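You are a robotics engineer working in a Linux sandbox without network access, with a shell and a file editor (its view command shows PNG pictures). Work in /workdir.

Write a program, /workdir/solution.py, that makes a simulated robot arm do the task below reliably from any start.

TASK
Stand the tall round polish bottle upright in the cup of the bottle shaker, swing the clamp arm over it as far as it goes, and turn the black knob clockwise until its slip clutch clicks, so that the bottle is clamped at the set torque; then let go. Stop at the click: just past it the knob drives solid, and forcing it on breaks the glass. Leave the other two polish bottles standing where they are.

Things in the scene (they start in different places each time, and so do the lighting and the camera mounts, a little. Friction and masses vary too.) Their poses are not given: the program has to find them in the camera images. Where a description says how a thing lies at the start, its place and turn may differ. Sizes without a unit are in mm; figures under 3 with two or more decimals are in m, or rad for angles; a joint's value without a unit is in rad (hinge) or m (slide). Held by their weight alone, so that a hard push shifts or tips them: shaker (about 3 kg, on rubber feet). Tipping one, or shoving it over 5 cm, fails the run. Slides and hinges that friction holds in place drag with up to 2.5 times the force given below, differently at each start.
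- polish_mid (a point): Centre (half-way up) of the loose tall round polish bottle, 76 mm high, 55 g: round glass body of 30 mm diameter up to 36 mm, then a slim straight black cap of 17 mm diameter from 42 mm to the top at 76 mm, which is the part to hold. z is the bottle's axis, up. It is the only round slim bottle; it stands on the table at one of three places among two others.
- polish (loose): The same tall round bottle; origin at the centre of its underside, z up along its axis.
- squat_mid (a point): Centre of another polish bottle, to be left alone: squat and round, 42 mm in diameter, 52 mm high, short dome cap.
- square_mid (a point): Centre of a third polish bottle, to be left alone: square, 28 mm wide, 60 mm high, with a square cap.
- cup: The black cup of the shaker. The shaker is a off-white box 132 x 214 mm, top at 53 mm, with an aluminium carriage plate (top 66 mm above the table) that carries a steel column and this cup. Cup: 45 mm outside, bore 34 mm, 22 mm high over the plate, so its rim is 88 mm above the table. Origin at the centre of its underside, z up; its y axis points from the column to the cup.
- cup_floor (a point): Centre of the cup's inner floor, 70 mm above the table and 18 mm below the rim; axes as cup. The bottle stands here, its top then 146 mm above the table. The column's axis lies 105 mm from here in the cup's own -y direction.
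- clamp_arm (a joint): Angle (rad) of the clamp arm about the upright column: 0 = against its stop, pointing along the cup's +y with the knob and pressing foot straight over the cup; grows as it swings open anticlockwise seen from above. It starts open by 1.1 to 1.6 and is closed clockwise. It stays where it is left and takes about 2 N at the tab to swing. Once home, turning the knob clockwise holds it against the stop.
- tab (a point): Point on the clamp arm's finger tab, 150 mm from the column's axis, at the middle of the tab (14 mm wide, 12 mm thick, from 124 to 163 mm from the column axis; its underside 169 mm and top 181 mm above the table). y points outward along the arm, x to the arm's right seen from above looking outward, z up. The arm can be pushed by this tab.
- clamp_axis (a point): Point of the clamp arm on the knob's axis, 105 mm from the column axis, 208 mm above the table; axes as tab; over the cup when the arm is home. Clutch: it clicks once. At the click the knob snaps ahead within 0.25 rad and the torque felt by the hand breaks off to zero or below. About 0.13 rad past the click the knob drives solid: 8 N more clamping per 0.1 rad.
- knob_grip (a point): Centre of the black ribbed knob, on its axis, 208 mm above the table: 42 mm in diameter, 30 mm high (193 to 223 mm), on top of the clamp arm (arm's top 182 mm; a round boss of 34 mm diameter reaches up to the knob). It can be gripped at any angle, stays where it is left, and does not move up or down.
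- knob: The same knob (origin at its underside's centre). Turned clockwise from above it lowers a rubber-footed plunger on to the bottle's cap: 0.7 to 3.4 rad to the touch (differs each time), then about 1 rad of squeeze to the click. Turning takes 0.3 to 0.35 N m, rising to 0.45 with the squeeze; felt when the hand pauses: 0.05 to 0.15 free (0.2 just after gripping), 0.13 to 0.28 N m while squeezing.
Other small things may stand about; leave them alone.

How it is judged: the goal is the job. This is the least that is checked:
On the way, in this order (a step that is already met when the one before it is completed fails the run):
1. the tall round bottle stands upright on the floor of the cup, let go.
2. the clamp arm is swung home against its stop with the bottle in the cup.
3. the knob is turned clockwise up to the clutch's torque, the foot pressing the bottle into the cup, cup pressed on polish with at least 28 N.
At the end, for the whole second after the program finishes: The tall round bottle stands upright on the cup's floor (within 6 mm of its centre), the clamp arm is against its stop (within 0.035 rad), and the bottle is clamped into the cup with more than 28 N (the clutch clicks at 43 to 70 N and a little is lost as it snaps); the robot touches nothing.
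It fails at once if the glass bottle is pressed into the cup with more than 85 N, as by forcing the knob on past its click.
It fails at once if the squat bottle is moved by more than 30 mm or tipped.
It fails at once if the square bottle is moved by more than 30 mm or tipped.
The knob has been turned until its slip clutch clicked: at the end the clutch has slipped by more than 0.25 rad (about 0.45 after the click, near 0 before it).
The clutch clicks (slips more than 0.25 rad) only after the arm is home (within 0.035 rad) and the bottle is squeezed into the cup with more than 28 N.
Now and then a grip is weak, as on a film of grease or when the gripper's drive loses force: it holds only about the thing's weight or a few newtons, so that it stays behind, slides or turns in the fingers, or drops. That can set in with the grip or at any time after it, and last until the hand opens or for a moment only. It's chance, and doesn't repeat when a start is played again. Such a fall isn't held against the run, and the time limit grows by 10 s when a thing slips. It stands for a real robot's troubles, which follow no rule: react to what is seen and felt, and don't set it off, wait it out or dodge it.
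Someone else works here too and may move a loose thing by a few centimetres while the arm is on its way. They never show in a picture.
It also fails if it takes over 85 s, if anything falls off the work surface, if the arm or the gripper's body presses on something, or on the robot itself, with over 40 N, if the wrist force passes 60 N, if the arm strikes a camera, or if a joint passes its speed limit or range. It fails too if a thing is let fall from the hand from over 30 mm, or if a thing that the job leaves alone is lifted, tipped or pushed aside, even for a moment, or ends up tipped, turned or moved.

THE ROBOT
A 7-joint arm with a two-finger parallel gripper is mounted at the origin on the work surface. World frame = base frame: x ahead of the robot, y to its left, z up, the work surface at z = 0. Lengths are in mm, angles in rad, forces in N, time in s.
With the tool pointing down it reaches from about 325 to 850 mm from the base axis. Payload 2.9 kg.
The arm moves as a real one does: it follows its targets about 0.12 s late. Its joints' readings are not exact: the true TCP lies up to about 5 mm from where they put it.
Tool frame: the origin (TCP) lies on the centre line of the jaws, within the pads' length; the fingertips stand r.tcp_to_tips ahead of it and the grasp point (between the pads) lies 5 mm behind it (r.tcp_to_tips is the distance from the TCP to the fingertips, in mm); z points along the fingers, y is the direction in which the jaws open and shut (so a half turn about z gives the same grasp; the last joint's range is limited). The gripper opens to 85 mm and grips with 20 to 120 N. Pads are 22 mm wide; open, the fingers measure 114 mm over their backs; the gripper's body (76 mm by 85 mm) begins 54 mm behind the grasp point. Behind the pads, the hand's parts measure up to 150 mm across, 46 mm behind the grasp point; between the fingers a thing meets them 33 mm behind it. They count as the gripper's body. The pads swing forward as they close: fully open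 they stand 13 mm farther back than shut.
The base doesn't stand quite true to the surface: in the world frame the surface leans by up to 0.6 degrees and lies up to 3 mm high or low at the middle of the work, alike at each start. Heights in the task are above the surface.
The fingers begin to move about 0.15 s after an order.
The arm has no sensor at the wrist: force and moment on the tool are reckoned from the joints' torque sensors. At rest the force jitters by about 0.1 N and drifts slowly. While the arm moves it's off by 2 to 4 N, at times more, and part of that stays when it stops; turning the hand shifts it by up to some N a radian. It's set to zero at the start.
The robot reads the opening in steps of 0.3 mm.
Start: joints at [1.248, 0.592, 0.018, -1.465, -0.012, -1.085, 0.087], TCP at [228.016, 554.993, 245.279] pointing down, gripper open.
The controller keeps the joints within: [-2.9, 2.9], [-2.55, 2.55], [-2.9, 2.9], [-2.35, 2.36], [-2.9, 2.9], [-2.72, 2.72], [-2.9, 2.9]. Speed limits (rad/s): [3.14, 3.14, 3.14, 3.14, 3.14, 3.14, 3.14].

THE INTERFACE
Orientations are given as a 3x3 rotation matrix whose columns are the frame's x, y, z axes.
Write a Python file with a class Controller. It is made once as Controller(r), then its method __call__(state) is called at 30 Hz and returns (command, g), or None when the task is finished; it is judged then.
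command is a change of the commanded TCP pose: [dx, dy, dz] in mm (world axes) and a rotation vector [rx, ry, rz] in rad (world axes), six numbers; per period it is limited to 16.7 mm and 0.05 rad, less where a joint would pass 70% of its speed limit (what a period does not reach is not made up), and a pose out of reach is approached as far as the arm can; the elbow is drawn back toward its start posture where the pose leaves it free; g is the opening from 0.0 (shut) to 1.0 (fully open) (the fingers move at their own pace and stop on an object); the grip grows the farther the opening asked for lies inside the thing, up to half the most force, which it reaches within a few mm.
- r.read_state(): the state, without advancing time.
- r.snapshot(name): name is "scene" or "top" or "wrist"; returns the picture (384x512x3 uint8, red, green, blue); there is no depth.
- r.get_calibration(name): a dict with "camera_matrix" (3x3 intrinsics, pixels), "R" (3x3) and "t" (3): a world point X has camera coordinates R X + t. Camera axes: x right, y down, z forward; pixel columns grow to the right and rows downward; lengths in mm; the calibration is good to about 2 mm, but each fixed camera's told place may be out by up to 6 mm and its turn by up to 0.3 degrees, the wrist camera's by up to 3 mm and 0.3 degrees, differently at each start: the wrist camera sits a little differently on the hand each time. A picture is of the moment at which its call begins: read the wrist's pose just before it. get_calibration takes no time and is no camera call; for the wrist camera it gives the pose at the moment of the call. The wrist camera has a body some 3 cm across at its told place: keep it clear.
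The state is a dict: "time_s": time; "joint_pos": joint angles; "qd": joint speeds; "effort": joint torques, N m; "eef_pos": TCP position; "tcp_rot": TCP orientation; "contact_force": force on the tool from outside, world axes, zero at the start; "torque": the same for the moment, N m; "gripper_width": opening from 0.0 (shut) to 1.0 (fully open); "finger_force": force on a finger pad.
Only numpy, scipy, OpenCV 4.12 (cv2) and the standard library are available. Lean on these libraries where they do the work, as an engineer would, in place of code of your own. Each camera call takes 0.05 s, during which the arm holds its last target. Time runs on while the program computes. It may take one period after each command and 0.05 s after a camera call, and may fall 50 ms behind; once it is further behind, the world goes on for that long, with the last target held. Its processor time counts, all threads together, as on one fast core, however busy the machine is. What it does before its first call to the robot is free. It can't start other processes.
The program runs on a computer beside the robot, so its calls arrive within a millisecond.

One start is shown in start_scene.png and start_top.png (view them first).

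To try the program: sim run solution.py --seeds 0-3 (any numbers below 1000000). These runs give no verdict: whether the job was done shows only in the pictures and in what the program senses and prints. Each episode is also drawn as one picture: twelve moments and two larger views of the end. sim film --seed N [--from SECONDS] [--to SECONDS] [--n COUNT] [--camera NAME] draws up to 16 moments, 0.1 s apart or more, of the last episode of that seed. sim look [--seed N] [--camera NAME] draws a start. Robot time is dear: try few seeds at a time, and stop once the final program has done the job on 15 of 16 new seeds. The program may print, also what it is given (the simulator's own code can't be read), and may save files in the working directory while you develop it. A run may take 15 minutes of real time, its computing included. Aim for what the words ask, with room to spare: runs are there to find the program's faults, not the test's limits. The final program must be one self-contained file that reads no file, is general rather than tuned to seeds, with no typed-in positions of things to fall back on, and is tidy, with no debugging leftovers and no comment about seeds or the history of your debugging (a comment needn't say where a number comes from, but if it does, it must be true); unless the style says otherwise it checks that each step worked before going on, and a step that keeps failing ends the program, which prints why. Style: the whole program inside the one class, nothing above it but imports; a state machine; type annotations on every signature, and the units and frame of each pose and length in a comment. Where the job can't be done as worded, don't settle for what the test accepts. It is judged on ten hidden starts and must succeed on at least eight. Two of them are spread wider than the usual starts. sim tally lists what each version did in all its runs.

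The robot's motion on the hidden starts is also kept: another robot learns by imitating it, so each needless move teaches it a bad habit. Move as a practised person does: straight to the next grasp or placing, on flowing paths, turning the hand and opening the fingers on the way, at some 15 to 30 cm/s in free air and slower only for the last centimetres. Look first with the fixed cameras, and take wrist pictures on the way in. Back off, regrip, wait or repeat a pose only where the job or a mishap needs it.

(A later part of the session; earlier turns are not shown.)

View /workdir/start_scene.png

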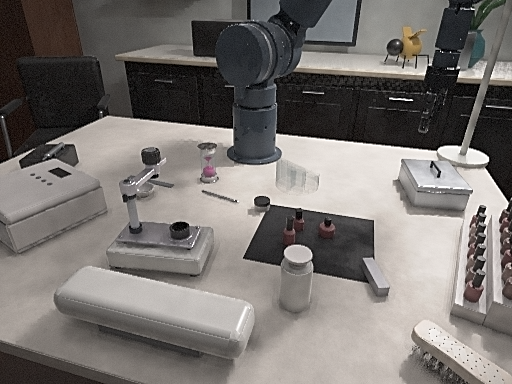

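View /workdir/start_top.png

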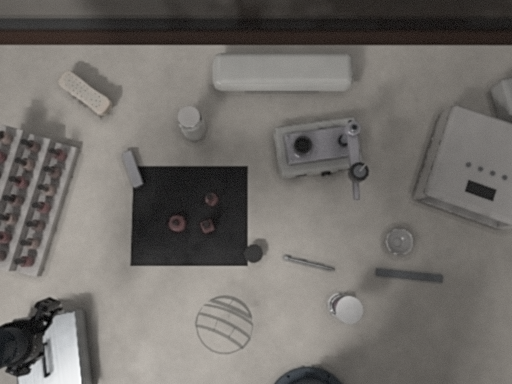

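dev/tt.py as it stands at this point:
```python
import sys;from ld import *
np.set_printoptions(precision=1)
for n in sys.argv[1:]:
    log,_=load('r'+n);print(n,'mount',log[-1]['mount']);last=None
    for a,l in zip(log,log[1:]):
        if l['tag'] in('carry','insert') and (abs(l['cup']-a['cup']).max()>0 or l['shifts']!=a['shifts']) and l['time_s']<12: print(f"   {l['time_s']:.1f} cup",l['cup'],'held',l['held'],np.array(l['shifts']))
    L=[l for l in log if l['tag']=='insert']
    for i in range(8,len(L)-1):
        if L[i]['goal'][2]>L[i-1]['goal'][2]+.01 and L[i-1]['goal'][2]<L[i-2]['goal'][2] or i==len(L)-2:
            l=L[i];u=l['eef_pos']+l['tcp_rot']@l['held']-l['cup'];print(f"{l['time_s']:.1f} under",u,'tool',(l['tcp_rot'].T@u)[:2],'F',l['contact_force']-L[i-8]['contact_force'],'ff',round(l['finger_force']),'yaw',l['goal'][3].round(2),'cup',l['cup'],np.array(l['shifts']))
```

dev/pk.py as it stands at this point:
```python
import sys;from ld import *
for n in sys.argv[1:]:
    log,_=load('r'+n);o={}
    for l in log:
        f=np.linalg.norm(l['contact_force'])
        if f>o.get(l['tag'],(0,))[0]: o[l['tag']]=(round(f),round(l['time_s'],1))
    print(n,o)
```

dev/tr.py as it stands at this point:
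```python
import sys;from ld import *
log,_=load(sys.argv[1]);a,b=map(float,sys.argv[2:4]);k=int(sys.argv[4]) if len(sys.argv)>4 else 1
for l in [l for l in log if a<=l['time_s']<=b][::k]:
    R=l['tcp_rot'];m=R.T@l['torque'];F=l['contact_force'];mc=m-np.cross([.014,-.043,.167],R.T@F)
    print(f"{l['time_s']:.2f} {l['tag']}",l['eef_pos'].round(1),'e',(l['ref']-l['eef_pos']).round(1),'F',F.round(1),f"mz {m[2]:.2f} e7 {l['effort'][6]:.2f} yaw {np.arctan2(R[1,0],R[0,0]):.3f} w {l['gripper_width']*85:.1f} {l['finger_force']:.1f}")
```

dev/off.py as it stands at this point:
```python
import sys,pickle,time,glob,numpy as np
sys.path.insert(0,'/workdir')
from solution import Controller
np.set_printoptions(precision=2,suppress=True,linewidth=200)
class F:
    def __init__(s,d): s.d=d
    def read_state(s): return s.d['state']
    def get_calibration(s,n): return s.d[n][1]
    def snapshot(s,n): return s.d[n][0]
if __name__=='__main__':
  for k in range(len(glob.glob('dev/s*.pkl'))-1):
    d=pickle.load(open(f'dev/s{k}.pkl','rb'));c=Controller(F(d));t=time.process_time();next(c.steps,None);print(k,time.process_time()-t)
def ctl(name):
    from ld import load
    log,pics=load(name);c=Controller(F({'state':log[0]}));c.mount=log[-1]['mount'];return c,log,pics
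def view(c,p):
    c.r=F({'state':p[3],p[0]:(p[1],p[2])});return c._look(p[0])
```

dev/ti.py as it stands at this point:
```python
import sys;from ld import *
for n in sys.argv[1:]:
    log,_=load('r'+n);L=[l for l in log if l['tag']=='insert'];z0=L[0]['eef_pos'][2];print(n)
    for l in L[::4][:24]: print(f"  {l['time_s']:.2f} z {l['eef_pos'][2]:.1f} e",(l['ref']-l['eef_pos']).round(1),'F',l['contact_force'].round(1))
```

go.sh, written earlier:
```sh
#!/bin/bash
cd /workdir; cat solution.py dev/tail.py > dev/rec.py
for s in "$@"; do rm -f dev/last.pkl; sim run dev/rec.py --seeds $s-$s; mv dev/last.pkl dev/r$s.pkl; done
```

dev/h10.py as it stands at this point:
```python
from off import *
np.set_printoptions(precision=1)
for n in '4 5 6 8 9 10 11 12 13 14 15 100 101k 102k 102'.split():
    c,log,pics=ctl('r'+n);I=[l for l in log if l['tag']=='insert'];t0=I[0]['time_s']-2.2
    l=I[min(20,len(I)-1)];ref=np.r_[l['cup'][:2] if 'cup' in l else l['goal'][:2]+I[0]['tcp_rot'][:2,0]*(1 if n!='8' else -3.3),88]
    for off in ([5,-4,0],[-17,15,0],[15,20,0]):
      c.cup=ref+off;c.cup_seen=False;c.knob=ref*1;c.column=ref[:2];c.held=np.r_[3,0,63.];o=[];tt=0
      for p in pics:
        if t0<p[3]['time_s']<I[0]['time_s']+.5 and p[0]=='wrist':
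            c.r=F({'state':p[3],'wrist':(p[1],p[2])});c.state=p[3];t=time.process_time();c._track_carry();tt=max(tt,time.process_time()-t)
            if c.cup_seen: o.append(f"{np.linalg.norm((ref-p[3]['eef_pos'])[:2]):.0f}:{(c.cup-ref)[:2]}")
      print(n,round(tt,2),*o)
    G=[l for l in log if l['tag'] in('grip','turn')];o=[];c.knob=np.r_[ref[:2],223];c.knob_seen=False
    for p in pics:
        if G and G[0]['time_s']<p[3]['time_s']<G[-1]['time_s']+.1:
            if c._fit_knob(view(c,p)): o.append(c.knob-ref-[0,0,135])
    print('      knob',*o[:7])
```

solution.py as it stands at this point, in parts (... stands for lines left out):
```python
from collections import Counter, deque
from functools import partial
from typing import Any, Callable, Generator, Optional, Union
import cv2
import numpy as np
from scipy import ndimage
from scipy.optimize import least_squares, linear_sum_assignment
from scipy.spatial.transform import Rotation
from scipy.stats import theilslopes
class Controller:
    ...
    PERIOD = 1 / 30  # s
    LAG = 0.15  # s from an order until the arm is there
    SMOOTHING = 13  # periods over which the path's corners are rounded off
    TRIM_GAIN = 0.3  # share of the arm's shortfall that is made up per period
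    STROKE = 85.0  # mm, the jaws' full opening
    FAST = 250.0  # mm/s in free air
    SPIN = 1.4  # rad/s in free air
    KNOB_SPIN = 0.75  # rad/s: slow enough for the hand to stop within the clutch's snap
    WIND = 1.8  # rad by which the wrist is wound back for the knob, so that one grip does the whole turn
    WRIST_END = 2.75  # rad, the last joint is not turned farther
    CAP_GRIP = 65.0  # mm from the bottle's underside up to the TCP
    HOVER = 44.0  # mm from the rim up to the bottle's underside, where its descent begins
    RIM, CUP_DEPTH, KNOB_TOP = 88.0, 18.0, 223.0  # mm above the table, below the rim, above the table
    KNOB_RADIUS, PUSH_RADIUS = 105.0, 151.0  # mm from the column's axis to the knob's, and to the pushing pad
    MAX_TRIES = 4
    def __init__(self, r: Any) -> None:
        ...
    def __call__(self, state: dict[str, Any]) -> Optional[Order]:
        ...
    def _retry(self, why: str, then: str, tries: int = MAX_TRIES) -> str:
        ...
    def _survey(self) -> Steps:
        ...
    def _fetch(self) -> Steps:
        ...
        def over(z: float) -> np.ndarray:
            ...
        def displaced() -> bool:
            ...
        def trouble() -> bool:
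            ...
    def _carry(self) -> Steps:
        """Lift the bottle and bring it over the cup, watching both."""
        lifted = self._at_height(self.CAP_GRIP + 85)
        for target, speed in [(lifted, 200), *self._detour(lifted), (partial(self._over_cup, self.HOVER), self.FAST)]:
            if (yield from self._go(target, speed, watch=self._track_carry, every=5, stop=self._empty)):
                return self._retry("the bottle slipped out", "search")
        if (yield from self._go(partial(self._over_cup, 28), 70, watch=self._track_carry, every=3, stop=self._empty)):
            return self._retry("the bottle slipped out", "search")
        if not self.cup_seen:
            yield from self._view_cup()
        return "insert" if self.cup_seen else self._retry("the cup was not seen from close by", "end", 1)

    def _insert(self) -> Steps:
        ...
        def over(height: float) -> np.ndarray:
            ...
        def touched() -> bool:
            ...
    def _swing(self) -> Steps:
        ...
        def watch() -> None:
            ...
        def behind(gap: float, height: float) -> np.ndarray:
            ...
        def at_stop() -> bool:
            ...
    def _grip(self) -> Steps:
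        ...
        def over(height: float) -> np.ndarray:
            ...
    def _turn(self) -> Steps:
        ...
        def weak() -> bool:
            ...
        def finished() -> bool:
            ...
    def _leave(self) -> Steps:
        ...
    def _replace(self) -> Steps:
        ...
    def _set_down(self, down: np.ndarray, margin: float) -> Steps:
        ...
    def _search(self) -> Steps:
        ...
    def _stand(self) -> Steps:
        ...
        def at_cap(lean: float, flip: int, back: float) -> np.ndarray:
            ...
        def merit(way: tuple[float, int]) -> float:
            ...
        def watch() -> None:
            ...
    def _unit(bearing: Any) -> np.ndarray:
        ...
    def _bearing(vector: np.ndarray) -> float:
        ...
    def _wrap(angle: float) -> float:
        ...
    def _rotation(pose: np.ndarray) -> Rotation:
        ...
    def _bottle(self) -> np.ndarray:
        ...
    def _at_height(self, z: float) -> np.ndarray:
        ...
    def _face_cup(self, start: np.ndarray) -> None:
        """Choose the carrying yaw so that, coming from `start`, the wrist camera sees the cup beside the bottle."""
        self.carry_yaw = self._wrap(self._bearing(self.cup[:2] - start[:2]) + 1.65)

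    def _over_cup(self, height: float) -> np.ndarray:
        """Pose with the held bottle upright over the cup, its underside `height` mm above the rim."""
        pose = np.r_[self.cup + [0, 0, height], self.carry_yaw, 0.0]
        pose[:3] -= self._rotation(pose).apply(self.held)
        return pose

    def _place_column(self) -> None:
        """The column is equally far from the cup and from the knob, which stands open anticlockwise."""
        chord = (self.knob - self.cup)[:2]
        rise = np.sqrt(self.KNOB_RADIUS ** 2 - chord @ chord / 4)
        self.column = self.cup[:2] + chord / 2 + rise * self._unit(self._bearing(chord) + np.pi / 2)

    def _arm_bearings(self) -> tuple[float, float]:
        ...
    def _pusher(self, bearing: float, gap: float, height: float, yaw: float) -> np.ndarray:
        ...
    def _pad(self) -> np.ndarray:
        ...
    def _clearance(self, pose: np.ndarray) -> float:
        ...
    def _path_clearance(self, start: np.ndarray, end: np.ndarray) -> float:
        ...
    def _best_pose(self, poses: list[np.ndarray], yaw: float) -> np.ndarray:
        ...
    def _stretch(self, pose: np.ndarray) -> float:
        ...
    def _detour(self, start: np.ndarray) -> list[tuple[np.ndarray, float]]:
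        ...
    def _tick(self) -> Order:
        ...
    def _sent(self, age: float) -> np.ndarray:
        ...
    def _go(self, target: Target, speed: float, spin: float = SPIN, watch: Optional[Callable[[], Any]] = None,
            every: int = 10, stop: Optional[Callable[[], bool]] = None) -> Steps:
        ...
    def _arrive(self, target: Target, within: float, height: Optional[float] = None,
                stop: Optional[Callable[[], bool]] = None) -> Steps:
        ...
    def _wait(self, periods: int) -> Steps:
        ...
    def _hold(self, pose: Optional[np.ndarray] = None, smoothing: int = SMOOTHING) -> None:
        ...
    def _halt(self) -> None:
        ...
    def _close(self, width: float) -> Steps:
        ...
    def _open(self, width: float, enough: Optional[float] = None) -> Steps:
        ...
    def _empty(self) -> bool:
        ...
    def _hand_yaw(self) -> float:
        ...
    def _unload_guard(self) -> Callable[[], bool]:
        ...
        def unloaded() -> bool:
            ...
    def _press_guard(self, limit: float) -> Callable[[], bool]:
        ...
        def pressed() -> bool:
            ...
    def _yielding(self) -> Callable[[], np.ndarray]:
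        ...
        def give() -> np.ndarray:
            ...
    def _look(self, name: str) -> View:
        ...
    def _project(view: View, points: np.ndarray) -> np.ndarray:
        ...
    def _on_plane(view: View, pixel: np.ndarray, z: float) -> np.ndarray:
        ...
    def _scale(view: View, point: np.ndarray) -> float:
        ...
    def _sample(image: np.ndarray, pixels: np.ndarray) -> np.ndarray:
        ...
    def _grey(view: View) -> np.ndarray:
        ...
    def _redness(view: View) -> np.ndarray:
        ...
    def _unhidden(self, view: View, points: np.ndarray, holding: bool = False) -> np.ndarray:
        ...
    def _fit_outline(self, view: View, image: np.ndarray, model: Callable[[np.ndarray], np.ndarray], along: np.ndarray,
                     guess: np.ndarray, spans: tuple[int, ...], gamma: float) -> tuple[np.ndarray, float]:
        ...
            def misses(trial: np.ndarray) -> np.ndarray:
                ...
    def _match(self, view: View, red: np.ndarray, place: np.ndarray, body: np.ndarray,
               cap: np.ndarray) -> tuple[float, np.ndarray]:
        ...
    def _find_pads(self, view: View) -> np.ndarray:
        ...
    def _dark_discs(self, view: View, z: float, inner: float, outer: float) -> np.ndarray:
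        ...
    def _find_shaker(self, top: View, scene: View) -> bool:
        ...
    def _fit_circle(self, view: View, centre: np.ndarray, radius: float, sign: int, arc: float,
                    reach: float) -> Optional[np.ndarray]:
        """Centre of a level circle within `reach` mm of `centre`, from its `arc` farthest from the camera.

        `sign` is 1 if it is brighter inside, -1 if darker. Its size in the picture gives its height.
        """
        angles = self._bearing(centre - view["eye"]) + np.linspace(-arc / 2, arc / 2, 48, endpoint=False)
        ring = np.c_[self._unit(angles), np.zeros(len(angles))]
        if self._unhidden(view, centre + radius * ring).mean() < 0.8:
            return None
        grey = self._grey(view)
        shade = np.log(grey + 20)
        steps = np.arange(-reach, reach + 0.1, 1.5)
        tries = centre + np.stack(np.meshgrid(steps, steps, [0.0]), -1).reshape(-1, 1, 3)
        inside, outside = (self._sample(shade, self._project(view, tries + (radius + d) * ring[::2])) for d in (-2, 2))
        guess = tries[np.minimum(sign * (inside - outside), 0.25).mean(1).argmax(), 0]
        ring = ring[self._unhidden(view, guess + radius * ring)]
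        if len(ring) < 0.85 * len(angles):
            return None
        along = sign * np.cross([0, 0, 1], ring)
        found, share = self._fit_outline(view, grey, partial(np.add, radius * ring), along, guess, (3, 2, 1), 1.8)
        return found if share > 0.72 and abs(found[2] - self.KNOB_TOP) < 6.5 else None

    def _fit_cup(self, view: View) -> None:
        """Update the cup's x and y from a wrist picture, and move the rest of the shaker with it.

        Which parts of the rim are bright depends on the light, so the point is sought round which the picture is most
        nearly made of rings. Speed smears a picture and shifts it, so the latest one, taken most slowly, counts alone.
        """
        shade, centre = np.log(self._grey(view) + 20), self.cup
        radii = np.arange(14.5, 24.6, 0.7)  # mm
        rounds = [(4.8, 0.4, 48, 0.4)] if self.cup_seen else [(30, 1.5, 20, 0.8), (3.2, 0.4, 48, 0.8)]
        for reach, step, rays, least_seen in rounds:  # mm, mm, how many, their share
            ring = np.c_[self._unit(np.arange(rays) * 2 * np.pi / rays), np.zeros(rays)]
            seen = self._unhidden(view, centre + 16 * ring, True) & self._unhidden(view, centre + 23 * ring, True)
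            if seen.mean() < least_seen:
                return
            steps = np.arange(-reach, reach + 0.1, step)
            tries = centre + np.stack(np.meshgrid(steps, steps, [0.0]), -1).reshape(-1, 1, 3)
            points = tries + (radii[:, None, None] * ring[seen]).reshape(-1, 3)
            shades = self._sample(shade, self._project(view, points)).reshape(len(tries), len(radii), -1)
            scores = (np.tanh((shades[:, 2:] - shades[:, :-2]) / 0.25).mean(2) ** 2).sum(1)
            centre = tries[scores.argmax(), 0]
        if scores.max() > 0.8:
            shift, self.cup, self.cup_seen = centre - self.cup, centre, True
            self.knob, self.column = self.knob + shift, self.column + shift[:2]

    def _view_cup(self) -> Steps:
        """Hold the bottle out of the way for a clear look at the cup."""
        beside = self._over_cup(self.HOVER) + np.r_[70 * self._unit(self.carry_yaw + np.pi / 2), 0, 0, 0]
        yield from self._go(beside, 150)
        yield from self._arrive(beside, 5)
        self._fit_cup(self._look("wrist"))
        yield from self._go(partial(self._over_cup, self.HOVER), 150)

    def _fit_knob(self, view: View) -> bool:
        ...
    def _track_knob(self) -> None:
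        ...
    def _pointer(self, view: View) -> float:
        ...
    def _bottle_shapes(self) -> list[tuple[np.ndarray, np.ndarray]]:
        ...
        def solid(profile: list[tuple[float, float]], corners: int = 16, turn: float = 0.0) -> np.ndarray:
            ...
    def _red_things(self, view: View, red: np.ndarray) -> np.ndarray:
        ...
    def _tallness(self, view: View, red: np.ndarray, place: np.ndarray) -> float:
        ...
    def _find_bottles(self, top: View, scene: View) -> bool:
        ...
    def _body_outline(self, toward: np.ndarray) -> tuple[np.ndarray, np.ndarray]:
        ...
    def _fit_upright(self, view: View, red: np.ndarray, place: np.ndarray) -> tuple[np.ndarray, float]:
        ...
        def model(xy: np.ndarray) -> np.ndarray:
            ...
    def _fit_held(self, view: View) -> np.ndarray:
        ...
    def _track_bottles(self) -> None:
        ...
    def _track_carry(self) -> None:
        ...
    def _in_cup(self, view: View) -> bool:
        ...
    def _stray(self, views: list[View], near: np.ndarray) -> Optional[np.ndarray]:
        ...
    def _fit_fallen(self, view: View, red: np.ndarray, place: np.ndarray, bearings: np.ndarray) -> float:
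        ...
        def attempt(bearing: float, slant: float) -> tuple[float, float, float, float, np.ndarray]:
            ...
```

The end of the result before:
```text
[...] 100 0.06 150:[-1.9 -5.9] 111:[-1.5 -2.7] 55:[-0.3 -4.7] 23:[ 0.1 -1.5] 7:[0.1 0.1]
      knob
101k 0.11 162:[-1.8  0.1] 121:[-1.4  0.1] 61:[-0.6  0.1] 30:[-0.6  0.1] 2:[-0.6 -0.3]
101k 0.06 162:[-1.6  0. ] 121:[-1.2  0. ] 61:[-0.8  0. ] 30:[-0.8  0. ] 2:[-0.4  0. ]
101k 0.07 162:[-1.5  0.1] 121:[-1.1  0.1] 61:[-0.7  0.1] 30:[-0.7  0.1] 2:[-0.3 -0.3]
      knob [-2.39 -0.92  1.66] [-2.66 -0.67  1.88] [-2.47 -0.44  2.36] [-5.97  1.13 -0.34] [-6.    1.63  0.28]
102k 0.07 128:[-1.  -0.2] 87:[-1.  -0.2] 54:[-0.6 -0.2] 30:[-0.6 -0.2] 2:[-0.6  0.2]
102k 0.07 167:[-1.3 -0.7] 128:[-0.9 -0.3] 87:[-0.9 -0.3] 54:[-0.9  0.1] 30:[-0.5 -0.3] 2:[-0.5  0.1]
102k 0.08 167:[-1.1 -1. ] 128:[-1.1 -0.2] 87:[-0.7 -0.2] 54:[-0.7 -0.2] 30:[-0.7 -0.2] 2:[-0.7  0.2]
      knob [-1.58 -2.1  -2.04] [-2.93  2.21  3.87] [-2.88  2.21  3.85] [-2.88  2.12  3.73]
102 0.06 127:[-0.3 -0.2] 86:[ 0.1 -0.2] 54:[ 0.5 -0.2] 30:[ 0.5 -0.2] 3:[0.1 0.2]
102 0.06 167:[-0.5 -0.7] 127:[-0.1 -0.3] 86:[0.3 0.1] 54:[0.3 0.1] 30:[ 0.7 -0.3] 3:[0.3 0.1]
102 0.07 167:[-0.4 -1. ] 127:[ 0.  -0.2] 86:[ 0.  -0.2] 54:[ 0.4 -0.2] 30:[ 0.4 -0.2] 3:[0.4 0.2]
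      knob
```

```bash
cd /workdir && echo > dev/faults; dev/go.sh 101 102 15 > dev/o.txt; grep -v "1 run\|drawn\|printed" dev/o.txt | cut -c1-170; python3 dev/tt.py 101 102 15 | grep -v "^   "; python3 dev/pk.py 101 102 15
```

```text
seed 101: ran (21.79 s, 0.12 s of it while the program computed)
  peaks (forces smoothed over 0.04 s; joint_speed as a share of its limit): {'wrist_N': 15.82, 'joint_speed': 0.47}
    done: the clutch clicked after 1.7 rad
seed 102: ran (27.17 s, 0.14 s of it while the program computed)
  peaks (forces smoothed over 0.04 s; joint_speed as a share of its limit): {'wrist_N': 23.93, 'joint_speed': 0.39}; upsets: ['polish was moved 26 mm at 1.5 s']
    4.1 s: the bottle slipped out; trying again
    done: the clutch clicked after 3.0 rad
seed 15: ran (42.52 s, 0.13 s of it while the program computed)
  peaks (forces smoothed over 0.04 s; joint_speed as a share of its limit): {'wrist_N': 17.12, 'joint_speed': 0.19}
    7.3 s: the bottle touched the rim
    9.8 s: the bottle touched the rim
    12.4 s: the bottle touched the rim
    15.0 s: the bottle touched the rim
    17.5 s: the bottle touched the rim
    20.1 s: the bottle touched the rim
    22.6 s: the bottle touched the rim
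    25.2 s: the bottle touched the rim
    27.8 s: the bottle touched the rim
    30.3 s: the bottle touched the rim
    32.9 s: the bottle touched the rim
    35.5 s: the bottle touched the rim
    38.0 s: the bottle touched the rim
    40.6 s: the bottle touched the rim
    41.2 s: the bottle does not go into the cup; giving up
101 mount [-1.6 -1.  -1. ]
8.9 under [  0.3   0.  -18.6] tool [0.3 0. ] F [-0.4  3.7  8.5] ff 59 yaw 0.2 cup [623.3 -26.9  88. ] [-0.3 -1.5]
9.1 under [  0.2   0.  -19.5] tool [ 0.2 -0. ] F [-0.7  1.3  1.5] ff 0 yaw 0.2 cup [623.3 -26.9  88. ] [-0.3 -1.5]
102 mount [ 0.7 -1.7  2.8]
12.0 under [  0.2  -1.2 -17.4] tool [-0.3  1.1] F [0.1 2.6 9.4] ff 60 yaw 0.4 cup [675.3 -53.8  88. ] [ 0.1 -2.2]
12.2 under [ -0.1  -1.4 -18.1] tool [-0.6  1.3] F [-1.1 -1.4  2.3] ff 0 yaw 0.4 cup [675.3 -53.8  88. ] [ 0.1 -2.2]
15 mount [ 0.1 -4.  -1.7]
7.3 under [0.2 2.8 2.1] tool [ 2.2 -1.8] F [-3.   1.6  5.9] ff 59 yaw 0.78 cup [591.6 -46.8  88. ] [0.1 0. ]
9.8 under [-0.3  0.3  2.3] tool [-0.  -0.4] F [-2.7  1.2  7.1] ff 60 yaw 0.78 cup [593.2 -42.8  88. ] [-0.2 -0.7]
12.4 under [-2.4  0.1  2.2] tool [-1.7 -1.8] F [-0.6  4.7  9.9] ff 60 yaw 0.78 cup [593.2 -40.8  88. ] [ 0.8 -1. ]
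15.0 under [-2.4  1.9  2.4] tool [-0.4 -3. ] F [-1.6 -0.3 10.5] ff 60 yaw 0.78 cup [598.4 -39.2  88. ] [0.7 0.8]
17.5 under [-3.2  4.4  2.5] tool [ 0.8 -5.3] F [-1.5  0.2  7.5] ff 59 yaw 0.78 cup [598.8 -39.2  88. ] [-0.3  0.4]
20.1 under [-5.8  2.   2.3] tool [-2.7 -5.5] F [-1.4  0.9  9.9] ff 60 yaw 0.78 cup [598.4 -39.2  88. ] [0.3 0.1]
22.6 under [-6.   3.6  2.4] tool [-1.7 -6.7] F [-3.3 -0.4 11.1] ff 60 yaw 0.78 cup [598.8 -39.6  88. ] [0.3 0.5]
25.2 under [-5.6  4.8  2.4] tool [-0.6 -7.4] F [-2.   2.5  9.8] ff 60 yaw 0.78 cup [598.8 -39.2  88. ] [0.  0.4]
27.8 under [-0.8  5.1  2.5] tool [ 3.  -4.2] F [-1.3  1.2  9.4] ff 60 yaw 0.78 cup [599.2 -38.8  88. ] [-0.3  0.1]
30.3 under [-3.5  4.6  2.4] tool [ 0.7 -5.7] F [-0.9  1.3 11.3] ff 60 yaw 0.78 cup [598.8 -39.2  88. ] [ 0.7 -0.2]
32.9 under [-5.8 -0.3  2.3] tool [-4.4 -3.9] F [0.1 1.5 9.4] ff 60 yaw 0.78 cup [598.  -39.2  88. ] [0.4 0.7]
35.5 under [-5.6  4.6  2.4] tool [-0.7 -7.2] F [-0.9  1.8 10.6] ff 60 yaw 0.78 cup [598.8 -39.2  88. ] [0.3 0.5]
38.0 under [-3.8  4.1  2.4] tool [ 0.2 -5.6] F [-2.4  0.2  9.2] ff 60 yaw 0.78 cup [599.2 -39.2  88. ] [ 0.2 -0. ]
40.6 under [-4.9  4.3  2.4] tool [-0.4 -6.5] F [-2.7  2.4 10.8] ff 60 yaw 0.78 cup [598.8 -39.2  88. ] [0.4 0.4]
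41.1 under [-10.8   4.9  21.2] tool [ -4.5 -11.2] F [  2.1  -3.1 -17.6] ff 59 yaw 0.78 cup [598.8 -39.2  88. ] [0.4 0.4]
101 {'fetch': (5, 2.0), 'carry': (13, 3.7), 'insert': (19, 9.0), 'swing': (11, 13.7), 'grip': (11, 13.7), 'turn': (15, 17.9), 'leave': (3, 20.5), 'end': (3, 20.5)}
102 {'fetch': (4, 1.2), 'carry': (19, 3.6), 'search': (3, 4.3), 'insert': (13, 12.1), 'swing': (10, 17.2), 'grip': (10, 17.3), 'turn': (26, 21.2), 'leave': (3, 25.6), 'end': (1, 25.9)}
15 {'fetch': (5, 1.2), 'carry': (8, 3.8), 'insert': (21, 35.5), 'end': (1, 41.2)}
```

```bash
cd /workdir && python3 dev/tt.py 15 | grep "^   "; python3 dev/tr.py r15 5.6 7.4 3 | cut -c1-90; cat > dev/h12.py <<'E'
from off import *
import cv2
c,log,pics=ctl('r15');ims=[]
for p in [p for p in pics if 4.4<p[3]['time_s']<12][:10]:
    l=[l for l in log if l['time_s']>p[3]['time_s']][0];f=l['cup'];v=view(c,p)
    W=80;m=c._project(v,f);K=380/W;im=cv2.resize((255*(cv2.getRectSubPix(p[1][:,:,::-1].copy(),(W,W),tuple(m))/255)**.8).astype(np.uint8),(380,380),interpolation=cv2.INTER_CUBIC)
    for r in (17,22.25):
        for q in c._project(v,f+r*np.c_[c._unit(np.arange(24)*np.pi/12),np.zeros(24)]): cv2.circle(im,tuple(((q-m+W/2)*K).astype(int)),1,(0,255,0),-1)
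    ims.append(cv2.putText(im,f"{p[3]['time_s']:.1f}",(5,20),0,.7,(0,255,255)))
ims+=[ims[0]*0]*(-len(ims)%5);cv2.imwrite('dev/m.png',np.vstack([np.hstack(ims[i:i+5]) for i in range(0,len(ims),5)]))
E
python3 dev/h12.py
```

View /workdir/dev/m.png

```text
   3.8 cup [585. -40.  88.] held [ 3.1  0.  64.5] [0. 0.]
   5.2 cup [594. -52.  88.] held [ 3.1  0.  64.5] [0. 0.]
   5.4 cup [593.6 -51.6  88. ] held [ 3.2  0.  64.5] [0.  0.1]
   5.7 cup [594.4 -51.6  88. ] held [ 3.   0.  64.4] [ 0.1 -0.1]
   5.8 cup [592.8 -48.   88. ] held [ 3.   0.  64.4] [-0.1  0.1]
   6.2 cup [591.6 -46.8  88. ] held [ 3.   0.  64.4] [0.1 0. ]
   8.1 cup [593.2 -42.   88. ] held [ 3.   0.  64.4] [ 0.  -0.2]
   8.4 cup [593.2 -42.8  88. ] held [ 3.   0.  64.4] [-0.2 -0.7]
   10.7 cup [596. -38.  88.] held [ 3.   0.  64.4] [-0.7  0.8]
   10.9 cup [593.2 -40.8  88. ] held [ 3.   0.  64.4] [ 0.8 -1. ]
5.60 carry [540.3  13.6 188.2] e [ 20.5 -28.6   2. ] F [-0.5  2.4 -1.3] mz 0.01 e7 -0.93 y
5.70 carry [554.3  -4.5 191.2] e [ 21.2 -29.1   1.7] F [-1.6  1.   1.7] mz -0.26 e7 -0.63 
5.85 carry [572.3 -29.4 193.6] e [ 13.9 -17.8  -0.6] F [-2.9 -1.1 -0.2] mz -0.19 e7 -0.68 
6.00 insert [584.5 -45.3 194.1] e [ 6.3 -7.3 -4.9] F [-2.7  1.1  0. ] mz -0.33 e7 -0.52 ya
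6.10 insert [591.3 -51.9 192.1] e [-0.  -0.2 -8.5] F [-0.5  0.3  1.8] mz -0.18 e7 -0.62 ya
6.20 insert [591.1 -54.8 186. ] e [-0.3  4.1 -7.7] F [-1.1  0.4  1.6] mz -0.08 e7 -0.62 ya
6.35 insert [594.5 -53.3 181.6] e [-3.9  3.3 -8.4] F [ 0.6 -1.3  0.3] mz -0.04 e7 0.83 yaw
6.45 insert [593.7 -53.4 177.7] e [-3.6  3.9 -9. ] F [-0.1 -0.3  2. ] mz -0.05 e7 0.86 yaw
6.55 insert [590.9 -53.1 171.6] e [-1.2  4.1 -6. ] F [ 1.2 -0.7  1.2] mz 0.23 e7 0.60 yaw 
6.65 insert [589.4 -51.4 167.1] e [ 0.1  2.5 -3.5] F [-1.  -0.2  1. ] mz -0.11 e7 0.91 yaw
6.75 insert [589.5 -49.3 164.5] e [ 0.   0.4 -2.6] F [ 0.5 -0.2  1.9] mz 0.08 e7 0.73 yaw 
6.85 insert [589.8 -48.1 162.9] e [-0.3 -0.8 -2.7] F [-0.5  0.8  1.8] mz -0.09 e7 0.92 yaw
6.95 insert [589.8 -47.8 161.2] e [-0.3 -1.1 -2.7] F [ 0.1 -0.7  1.8] mz 0.05 e7 0.76 yaw 
7.05 insert [589.7 -47.1 159.4] e [-0.2 -1.7 -2.5] F [ 0.4 -0.6  2.5] mz 0.09 e7 0.72 yaw 
7.15 insert [589.6 -46.7 157.7] e [-0.1 -2.2 -2.4] F [ 0.2 -1.9  1.9] mz 0.08 e7 0.73 yaw 
7.25 insert [589.6 -46.1 156. ] e [-0.1 -2.8 -2.4] F [ 0.4 -1.5  2. ] mz 0.10 e7 0.67 yaw 
7.35 insert [589.8 -46.  154.5] e [-0.2 -1.7  0.5] F [-2.2  0.8  8.4] mz -0.21 e7 0.75 yaw
```

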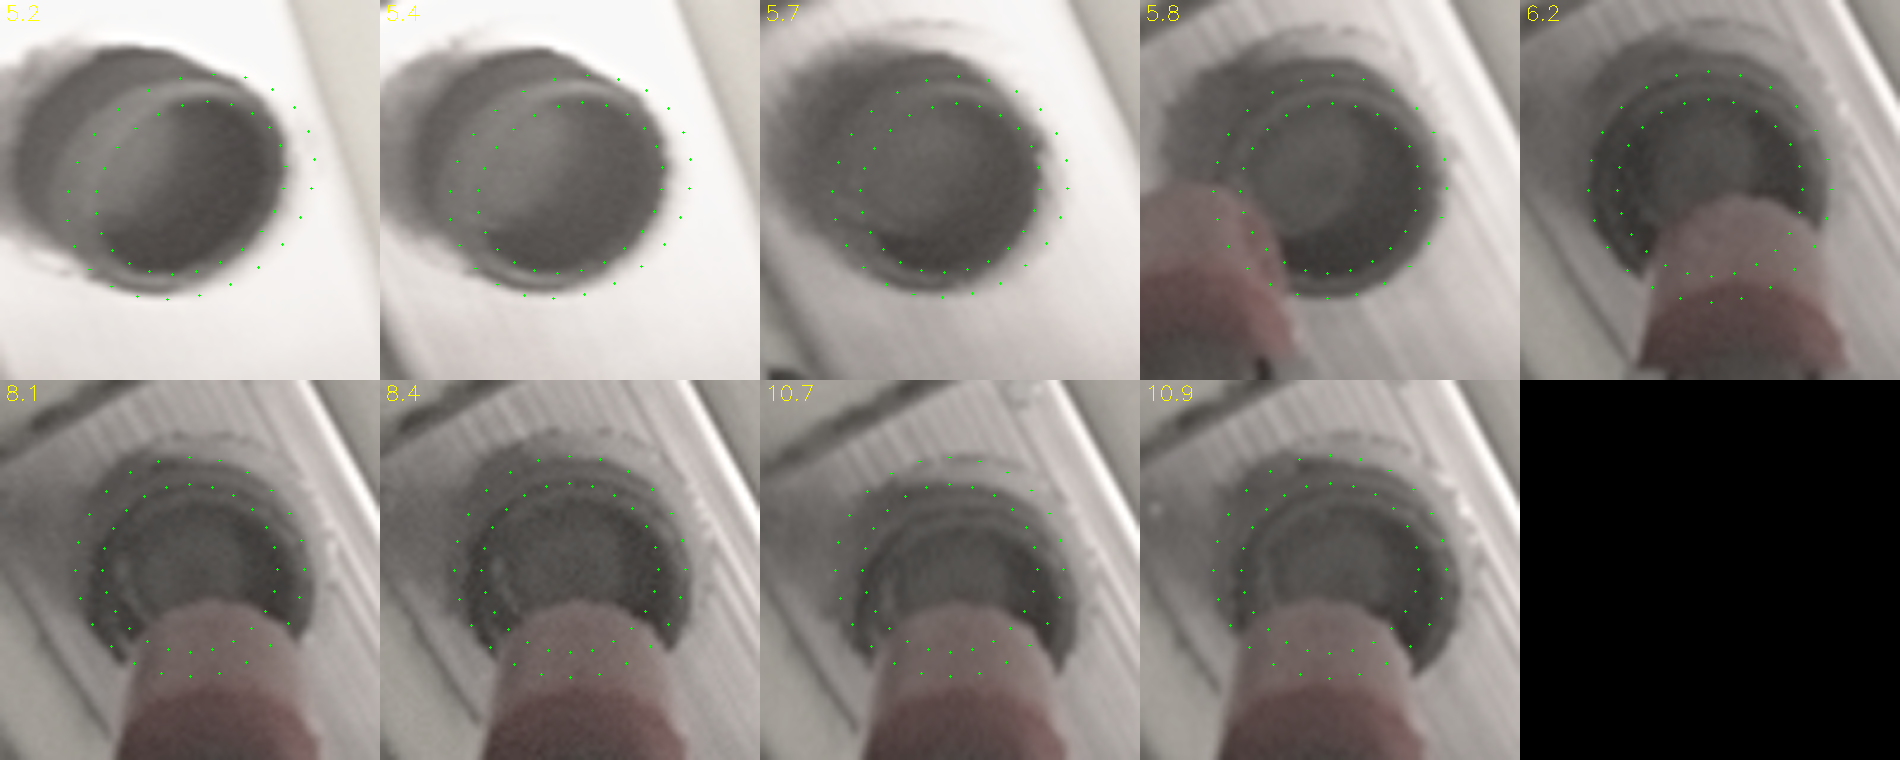

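```bash
cd /workdir && python3 - <<'E'
s=open('solution.py').read()
def rep(a,b):
    global s
    assert s.count(a)==1,(s.count(a),a);s=s.replace(a,b)
def cut(a,b,new):
    global s
    i=s.index(a);j=s.index(b,i) if b else len(s);s=s[:i]+new+s[j:]
rep('''            tries = centre + np.stack(np.meshgrid(steps, steps, [0.0]), -1).reshape(-1, 1, 3)
            points = tries''','''            depths = steps if seen.mean() > 0.8 else [0.0]  # with the far side hidden, the cup's foot could mislead
            shifts = np.stack(np.meshgrid(depths, steps, [0.0]), -1).reshape(-1, 1, 3) @ view["rot"].T
            tries = centre + shifts * [1, 1, 0]
            points = tries''')
cut('''        for target, speed in [(lifted, 200)''','''        if not self.cup_seen:
            yield from self._view_cup''','''        legs = [(lifted, 200), *self._detour(lifted), (partial(self._short_of_cup, 65), self.FAST),
                (partial(self._over_cup, self.HOVER), 120), (partial(self._over_cup, 28), 70)]
        for target, speed in legs:
            if (yield from self._go(target, speed, watch=self._track_carry, every=5, stop=self._empty)):
                return self._retry("the bottle slipped out", "search")
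''')
rep('''    def _place_column(''','''    def _short_of_cup(self, distance: float) -> np.ndarray:
        """Pose `distance` mm before the end of the way to the cup."""
        return self._over_cup(self.HOVER) - np.r_[distance * self._unit(self.carry_yaw - self.CARRY_TURN), 0, 0, 0]

    def _place_column(''')
rep('start[:2]) + 1.65)','start[:2]) + self.CARRY_TURN)')
rep('''    HOVER =''','''    CARRY_TURN = 1.65  # rad from the way to the cup to the hand's yaw
    HOVER =''')
rep('beside = self._over_cup(self.HOVER) + np.r_[70 * self._unit(self.carry_yaw + np.pi / 2), 0, 0, 0]','beside = self._short_of_cup(70)')
open('solution.py','w').write(s)
E
sed -i "s/^for n in .*/for n in '4 11 12 13 15 100 101 102k 102'.split():/; s/for off in .*/for off in ([5,-4,0],):/; s/I\[0\]\['time_s'\]+.5/I[0]['time_s']+14/; s/if t0<p/if p[3]['gripper_width']<.25 and t0<p/" dev/h10.py; python3 dev/h10.py | grep -v knob; dev/go.sh 15 100 > dev/o.txt; grep -v "1 run\|drawn\|printed" dev/o.txt | cut -c1-170; python3 dev/tt.py 15 100; python3 dev/ti.py 15
```

```text
4 0.26 148:[-0.88  0.06] 108:[-0.49  0.12] 58:[-0.09  0.18] 26:[-0.09  0.18] 2:[-0.03 -0.22]
11 0.17 137:[ 1.5  -3.39] 96:[ 1.47 -2.83] 54:[ 1.44 -2.26] 24:[ 0.56 -1.45] 6:[-0.34 -0.65]
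12 0.12 132:[-0.67  1.27] 90:[-0.22  0.93] 54:[-0.22  0.93] 25:[-0.22  0.93] 5:[-0.17  0.53]
13 0.15 150:[-1.5  -1.75] 110:[-1.28 -1.23] 62:[-1.06 -0.71] 29:[-1.06 -0.71] 2:[-1.06 -0.71]
15 0.25 156:[ 2.37 -5.02] 115:[ 2.09 -4.74] 56:[ 2.66 -4.74] 26:[ 1.54 -3.6 ] 8:[-0.98 -1.03] 3:[-2.39  0.4 ] 4:[-2.39  0.4 ] 3:[-2.39  0.4 ] 6:[-0.98 -1.03] 8:[ 0.42 -2.45] 8:[ 0.7  -2.74] 11:[ 0.7  -2.74] 10:[ 0.98 -3.02] 9:[ 0.98 -3.02] 10:[ 0.42 -2.45]
100 0.12 150:[-1.85 -5.91] 111:[-1.68 -3.  ] 55:[-0.46 -4.78] 23:[-1.23 -1.26] 7:[-1.4  -0.48]
101 0.08 162:[-0.95  0.46] 122:[-0.56  0.55] 61:[-0.17  0.63] 30:[-0.09  0.24] 3:[-0.01 -0.16]
102k 0.12 128:[-1.17 -0.33] 87:[-0.8  -0.19] 54:[-0.8  -0.19] 30:[-0.8  -0.19] 2:[-0.94  0.19]
102 0.18 127:[-0.16 -0.53] 85:[-0.16 -0.53] 53:[ 0.21 -0.38] 29:[ 0.21 -0.38] 4:[ 0.06 -0.01]
seed 15: ran (24.97 s, 0.14 s of it while the program computed)
  peaks (forces smoothed over 0.04 s; joint_speed as a share of its limit): {'wrist_N': 16.38, 'joint_speed': 0.3}
    done: the clutch clicked after 3.8 rad
seed 100: ran (23.85 s, 0.17 s of it while the program computed)
  peaks (forces smoothed over 0.04 s; joint_speed as a share of its limit): {'wrist_N': 22.25, 'joint_speed': 0.42}
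    done: the clutch clicked after 2.6 rad
15 mount [ 0.1 -4.  -1.7]
   5.0 cup [585. -40.  88.] held [-1.1  0.  64. ] [0. 0.]
   6.5 cup [593.9 -51.7  88. ] held [-1.1  0.  64. ] [0. 0.]
   6.8 cup [593.9 -51.7  88. ] held [-1.2  0.  64. ] [ 0.  -0.1]
   7.0 cup [593.3 -51.2  88. ] held [-1.  0. 64.] [-0.1  0. ]
   7.2 cup [592.2 -47.8  88. ] held [-1.1  0.  64. ] [0. 0.]
   7.4 cup [593.1 -48.6  88. ] held [-1.1  0.  64. ] [0.  0.3]
   7.8 cup [591.4 -46.9  88. ] held [-1.1  0.  64. ] [ 0.3 -0.6]
10.0 under [  0.1  -0.  -15.6] tool [0.  0.1] F [ 0.1  1.9 12.7] ff 60 yaw 0.78 cup [591.4 -46.9  88. ] [ 0.3 -0.6]
10.2 under [ -0.4  -0.  -16.5] tool [-0.3 -0.3] F [-1.2  0.7  0.8] ff 0 yaw 0.78 cup [591.4 -46.9  88. ] [ 0.3 -0.6]
100 mount [-2.3 -1.6 -0.2]
   4.5 cup [ 627.5 -102.5   88. ] held [ 3.4  0.  62. ] [0. 0.]
   5.7 cup [ 631.3 -100.5   88. ] held [ 3.4  0.  62. ] [0. 0.]
   6.0 cup [631.4 -99.3  88. ] held [ 3.5  0.  62.1] [0.  0.1]
   6.2 cup [633.1 -96.   88. ] held [ 3.4  0.  62.1] [0.1 0.1]
   6.5 cup [633.  -95.6  88. ] held [ 3.4  0.  62. ] [0.1 0. ]
   6.7 cup [633.  -95.6  88. ] held [ 3.4  0.  62. ] [ 0.  -0.2]
   7.0 cup [632.8 -94.5  88. ] held [ 3.4  0.  62. ] [-0.2 -1.3]
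9.3 under [  0.2  -0.  -17.9] tool [0.2 0. ] F [-1.7 -0.1  8.6] ff 59 yaw 0.22 cup [632.8 -94.5  88. ] [-0.2 -1.3]
9.5 under [  0.3  -0.  -18.7] tool [0.3 0.1] F [-0.6 -0.4 -1.3] ff 0 yaw 0.22 cup [632.8 -94.5  88. ] [-0.2 -1.3]
15
  7.59 z 194.5 e [ 2.6 -1.9 -3.8] F [-1.   0.4  0.9]
  7.72 z 190.8 e [ 1.5 -0.3 -8.4] F [-1.4  0.8  0.9]
  7.91 z 182.0 e [-1.2 -0.4 -7.4] F [0.2 0.1 1.5]
  8.04 z 177.2 e [-4.6  0.7 -8.7] F [-0.8 -0.1  2.3]
  8.18 z 169.3 e [-1.3  1.1 -4.4] F [ 0.1 -0.5  2.3]
  8.31 z 165.2 e [ 0.4  0.8 -2.6] F [0.6 0.5 1.4]
  8.44 z 163.2 e [-0.   0.3 -2.8] F [-0.5 -1.4  1.4]
  8.57 z 160.6 e [ 0.1 -0.6 -2.5] F [-0.1  0.   2. ]
  8.71 z 158.1 e [ 0.3 -0.1 -2.2] F [-1.3  0.5  1.1]
  8.84 z 155.9 e [ 0.3  0.5 -2.2] F [-0.6  0.4  2.1]
  8.97 z 153.8 e [ 0.1  0.3 -2.3] F [-0.3  0.2  4.6]
  9.11 z 151.5 e [-0.1 -0.  -2.2] F [ 0.6 -0.4  2.5]
  9.24 z 149.2 e [-0.1 -0.  -2.3] F [ 0.7 -0.4  2.8]
  9.38 z 147.0 e [-0.1  0.  -2.3] F [-0.2  0.5  1.7]
  9.51 z 144.7 e [-0.   0.  -2.3] F [ 1.  -0.7  3.1]
  9.64 z 142.4 e [-0.   0.  -2.3] F [0.7 0.4 1.8]
  9.78 z 140.2 e [-0.   0.  -2.3] F [ 0.5 -0.2  2.2]
  9.91 z 137.9 e [-0.   0.  -2.3] F [1.7 0.7 2.4]
  10.04 z 136.4 e [-0.1 -0.   0.7] F [-0.9  2.7 15.9]
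  10.18 z 136.2 e [-0.3 -0.   0.8] F [-0.   2.3 11. ]
```

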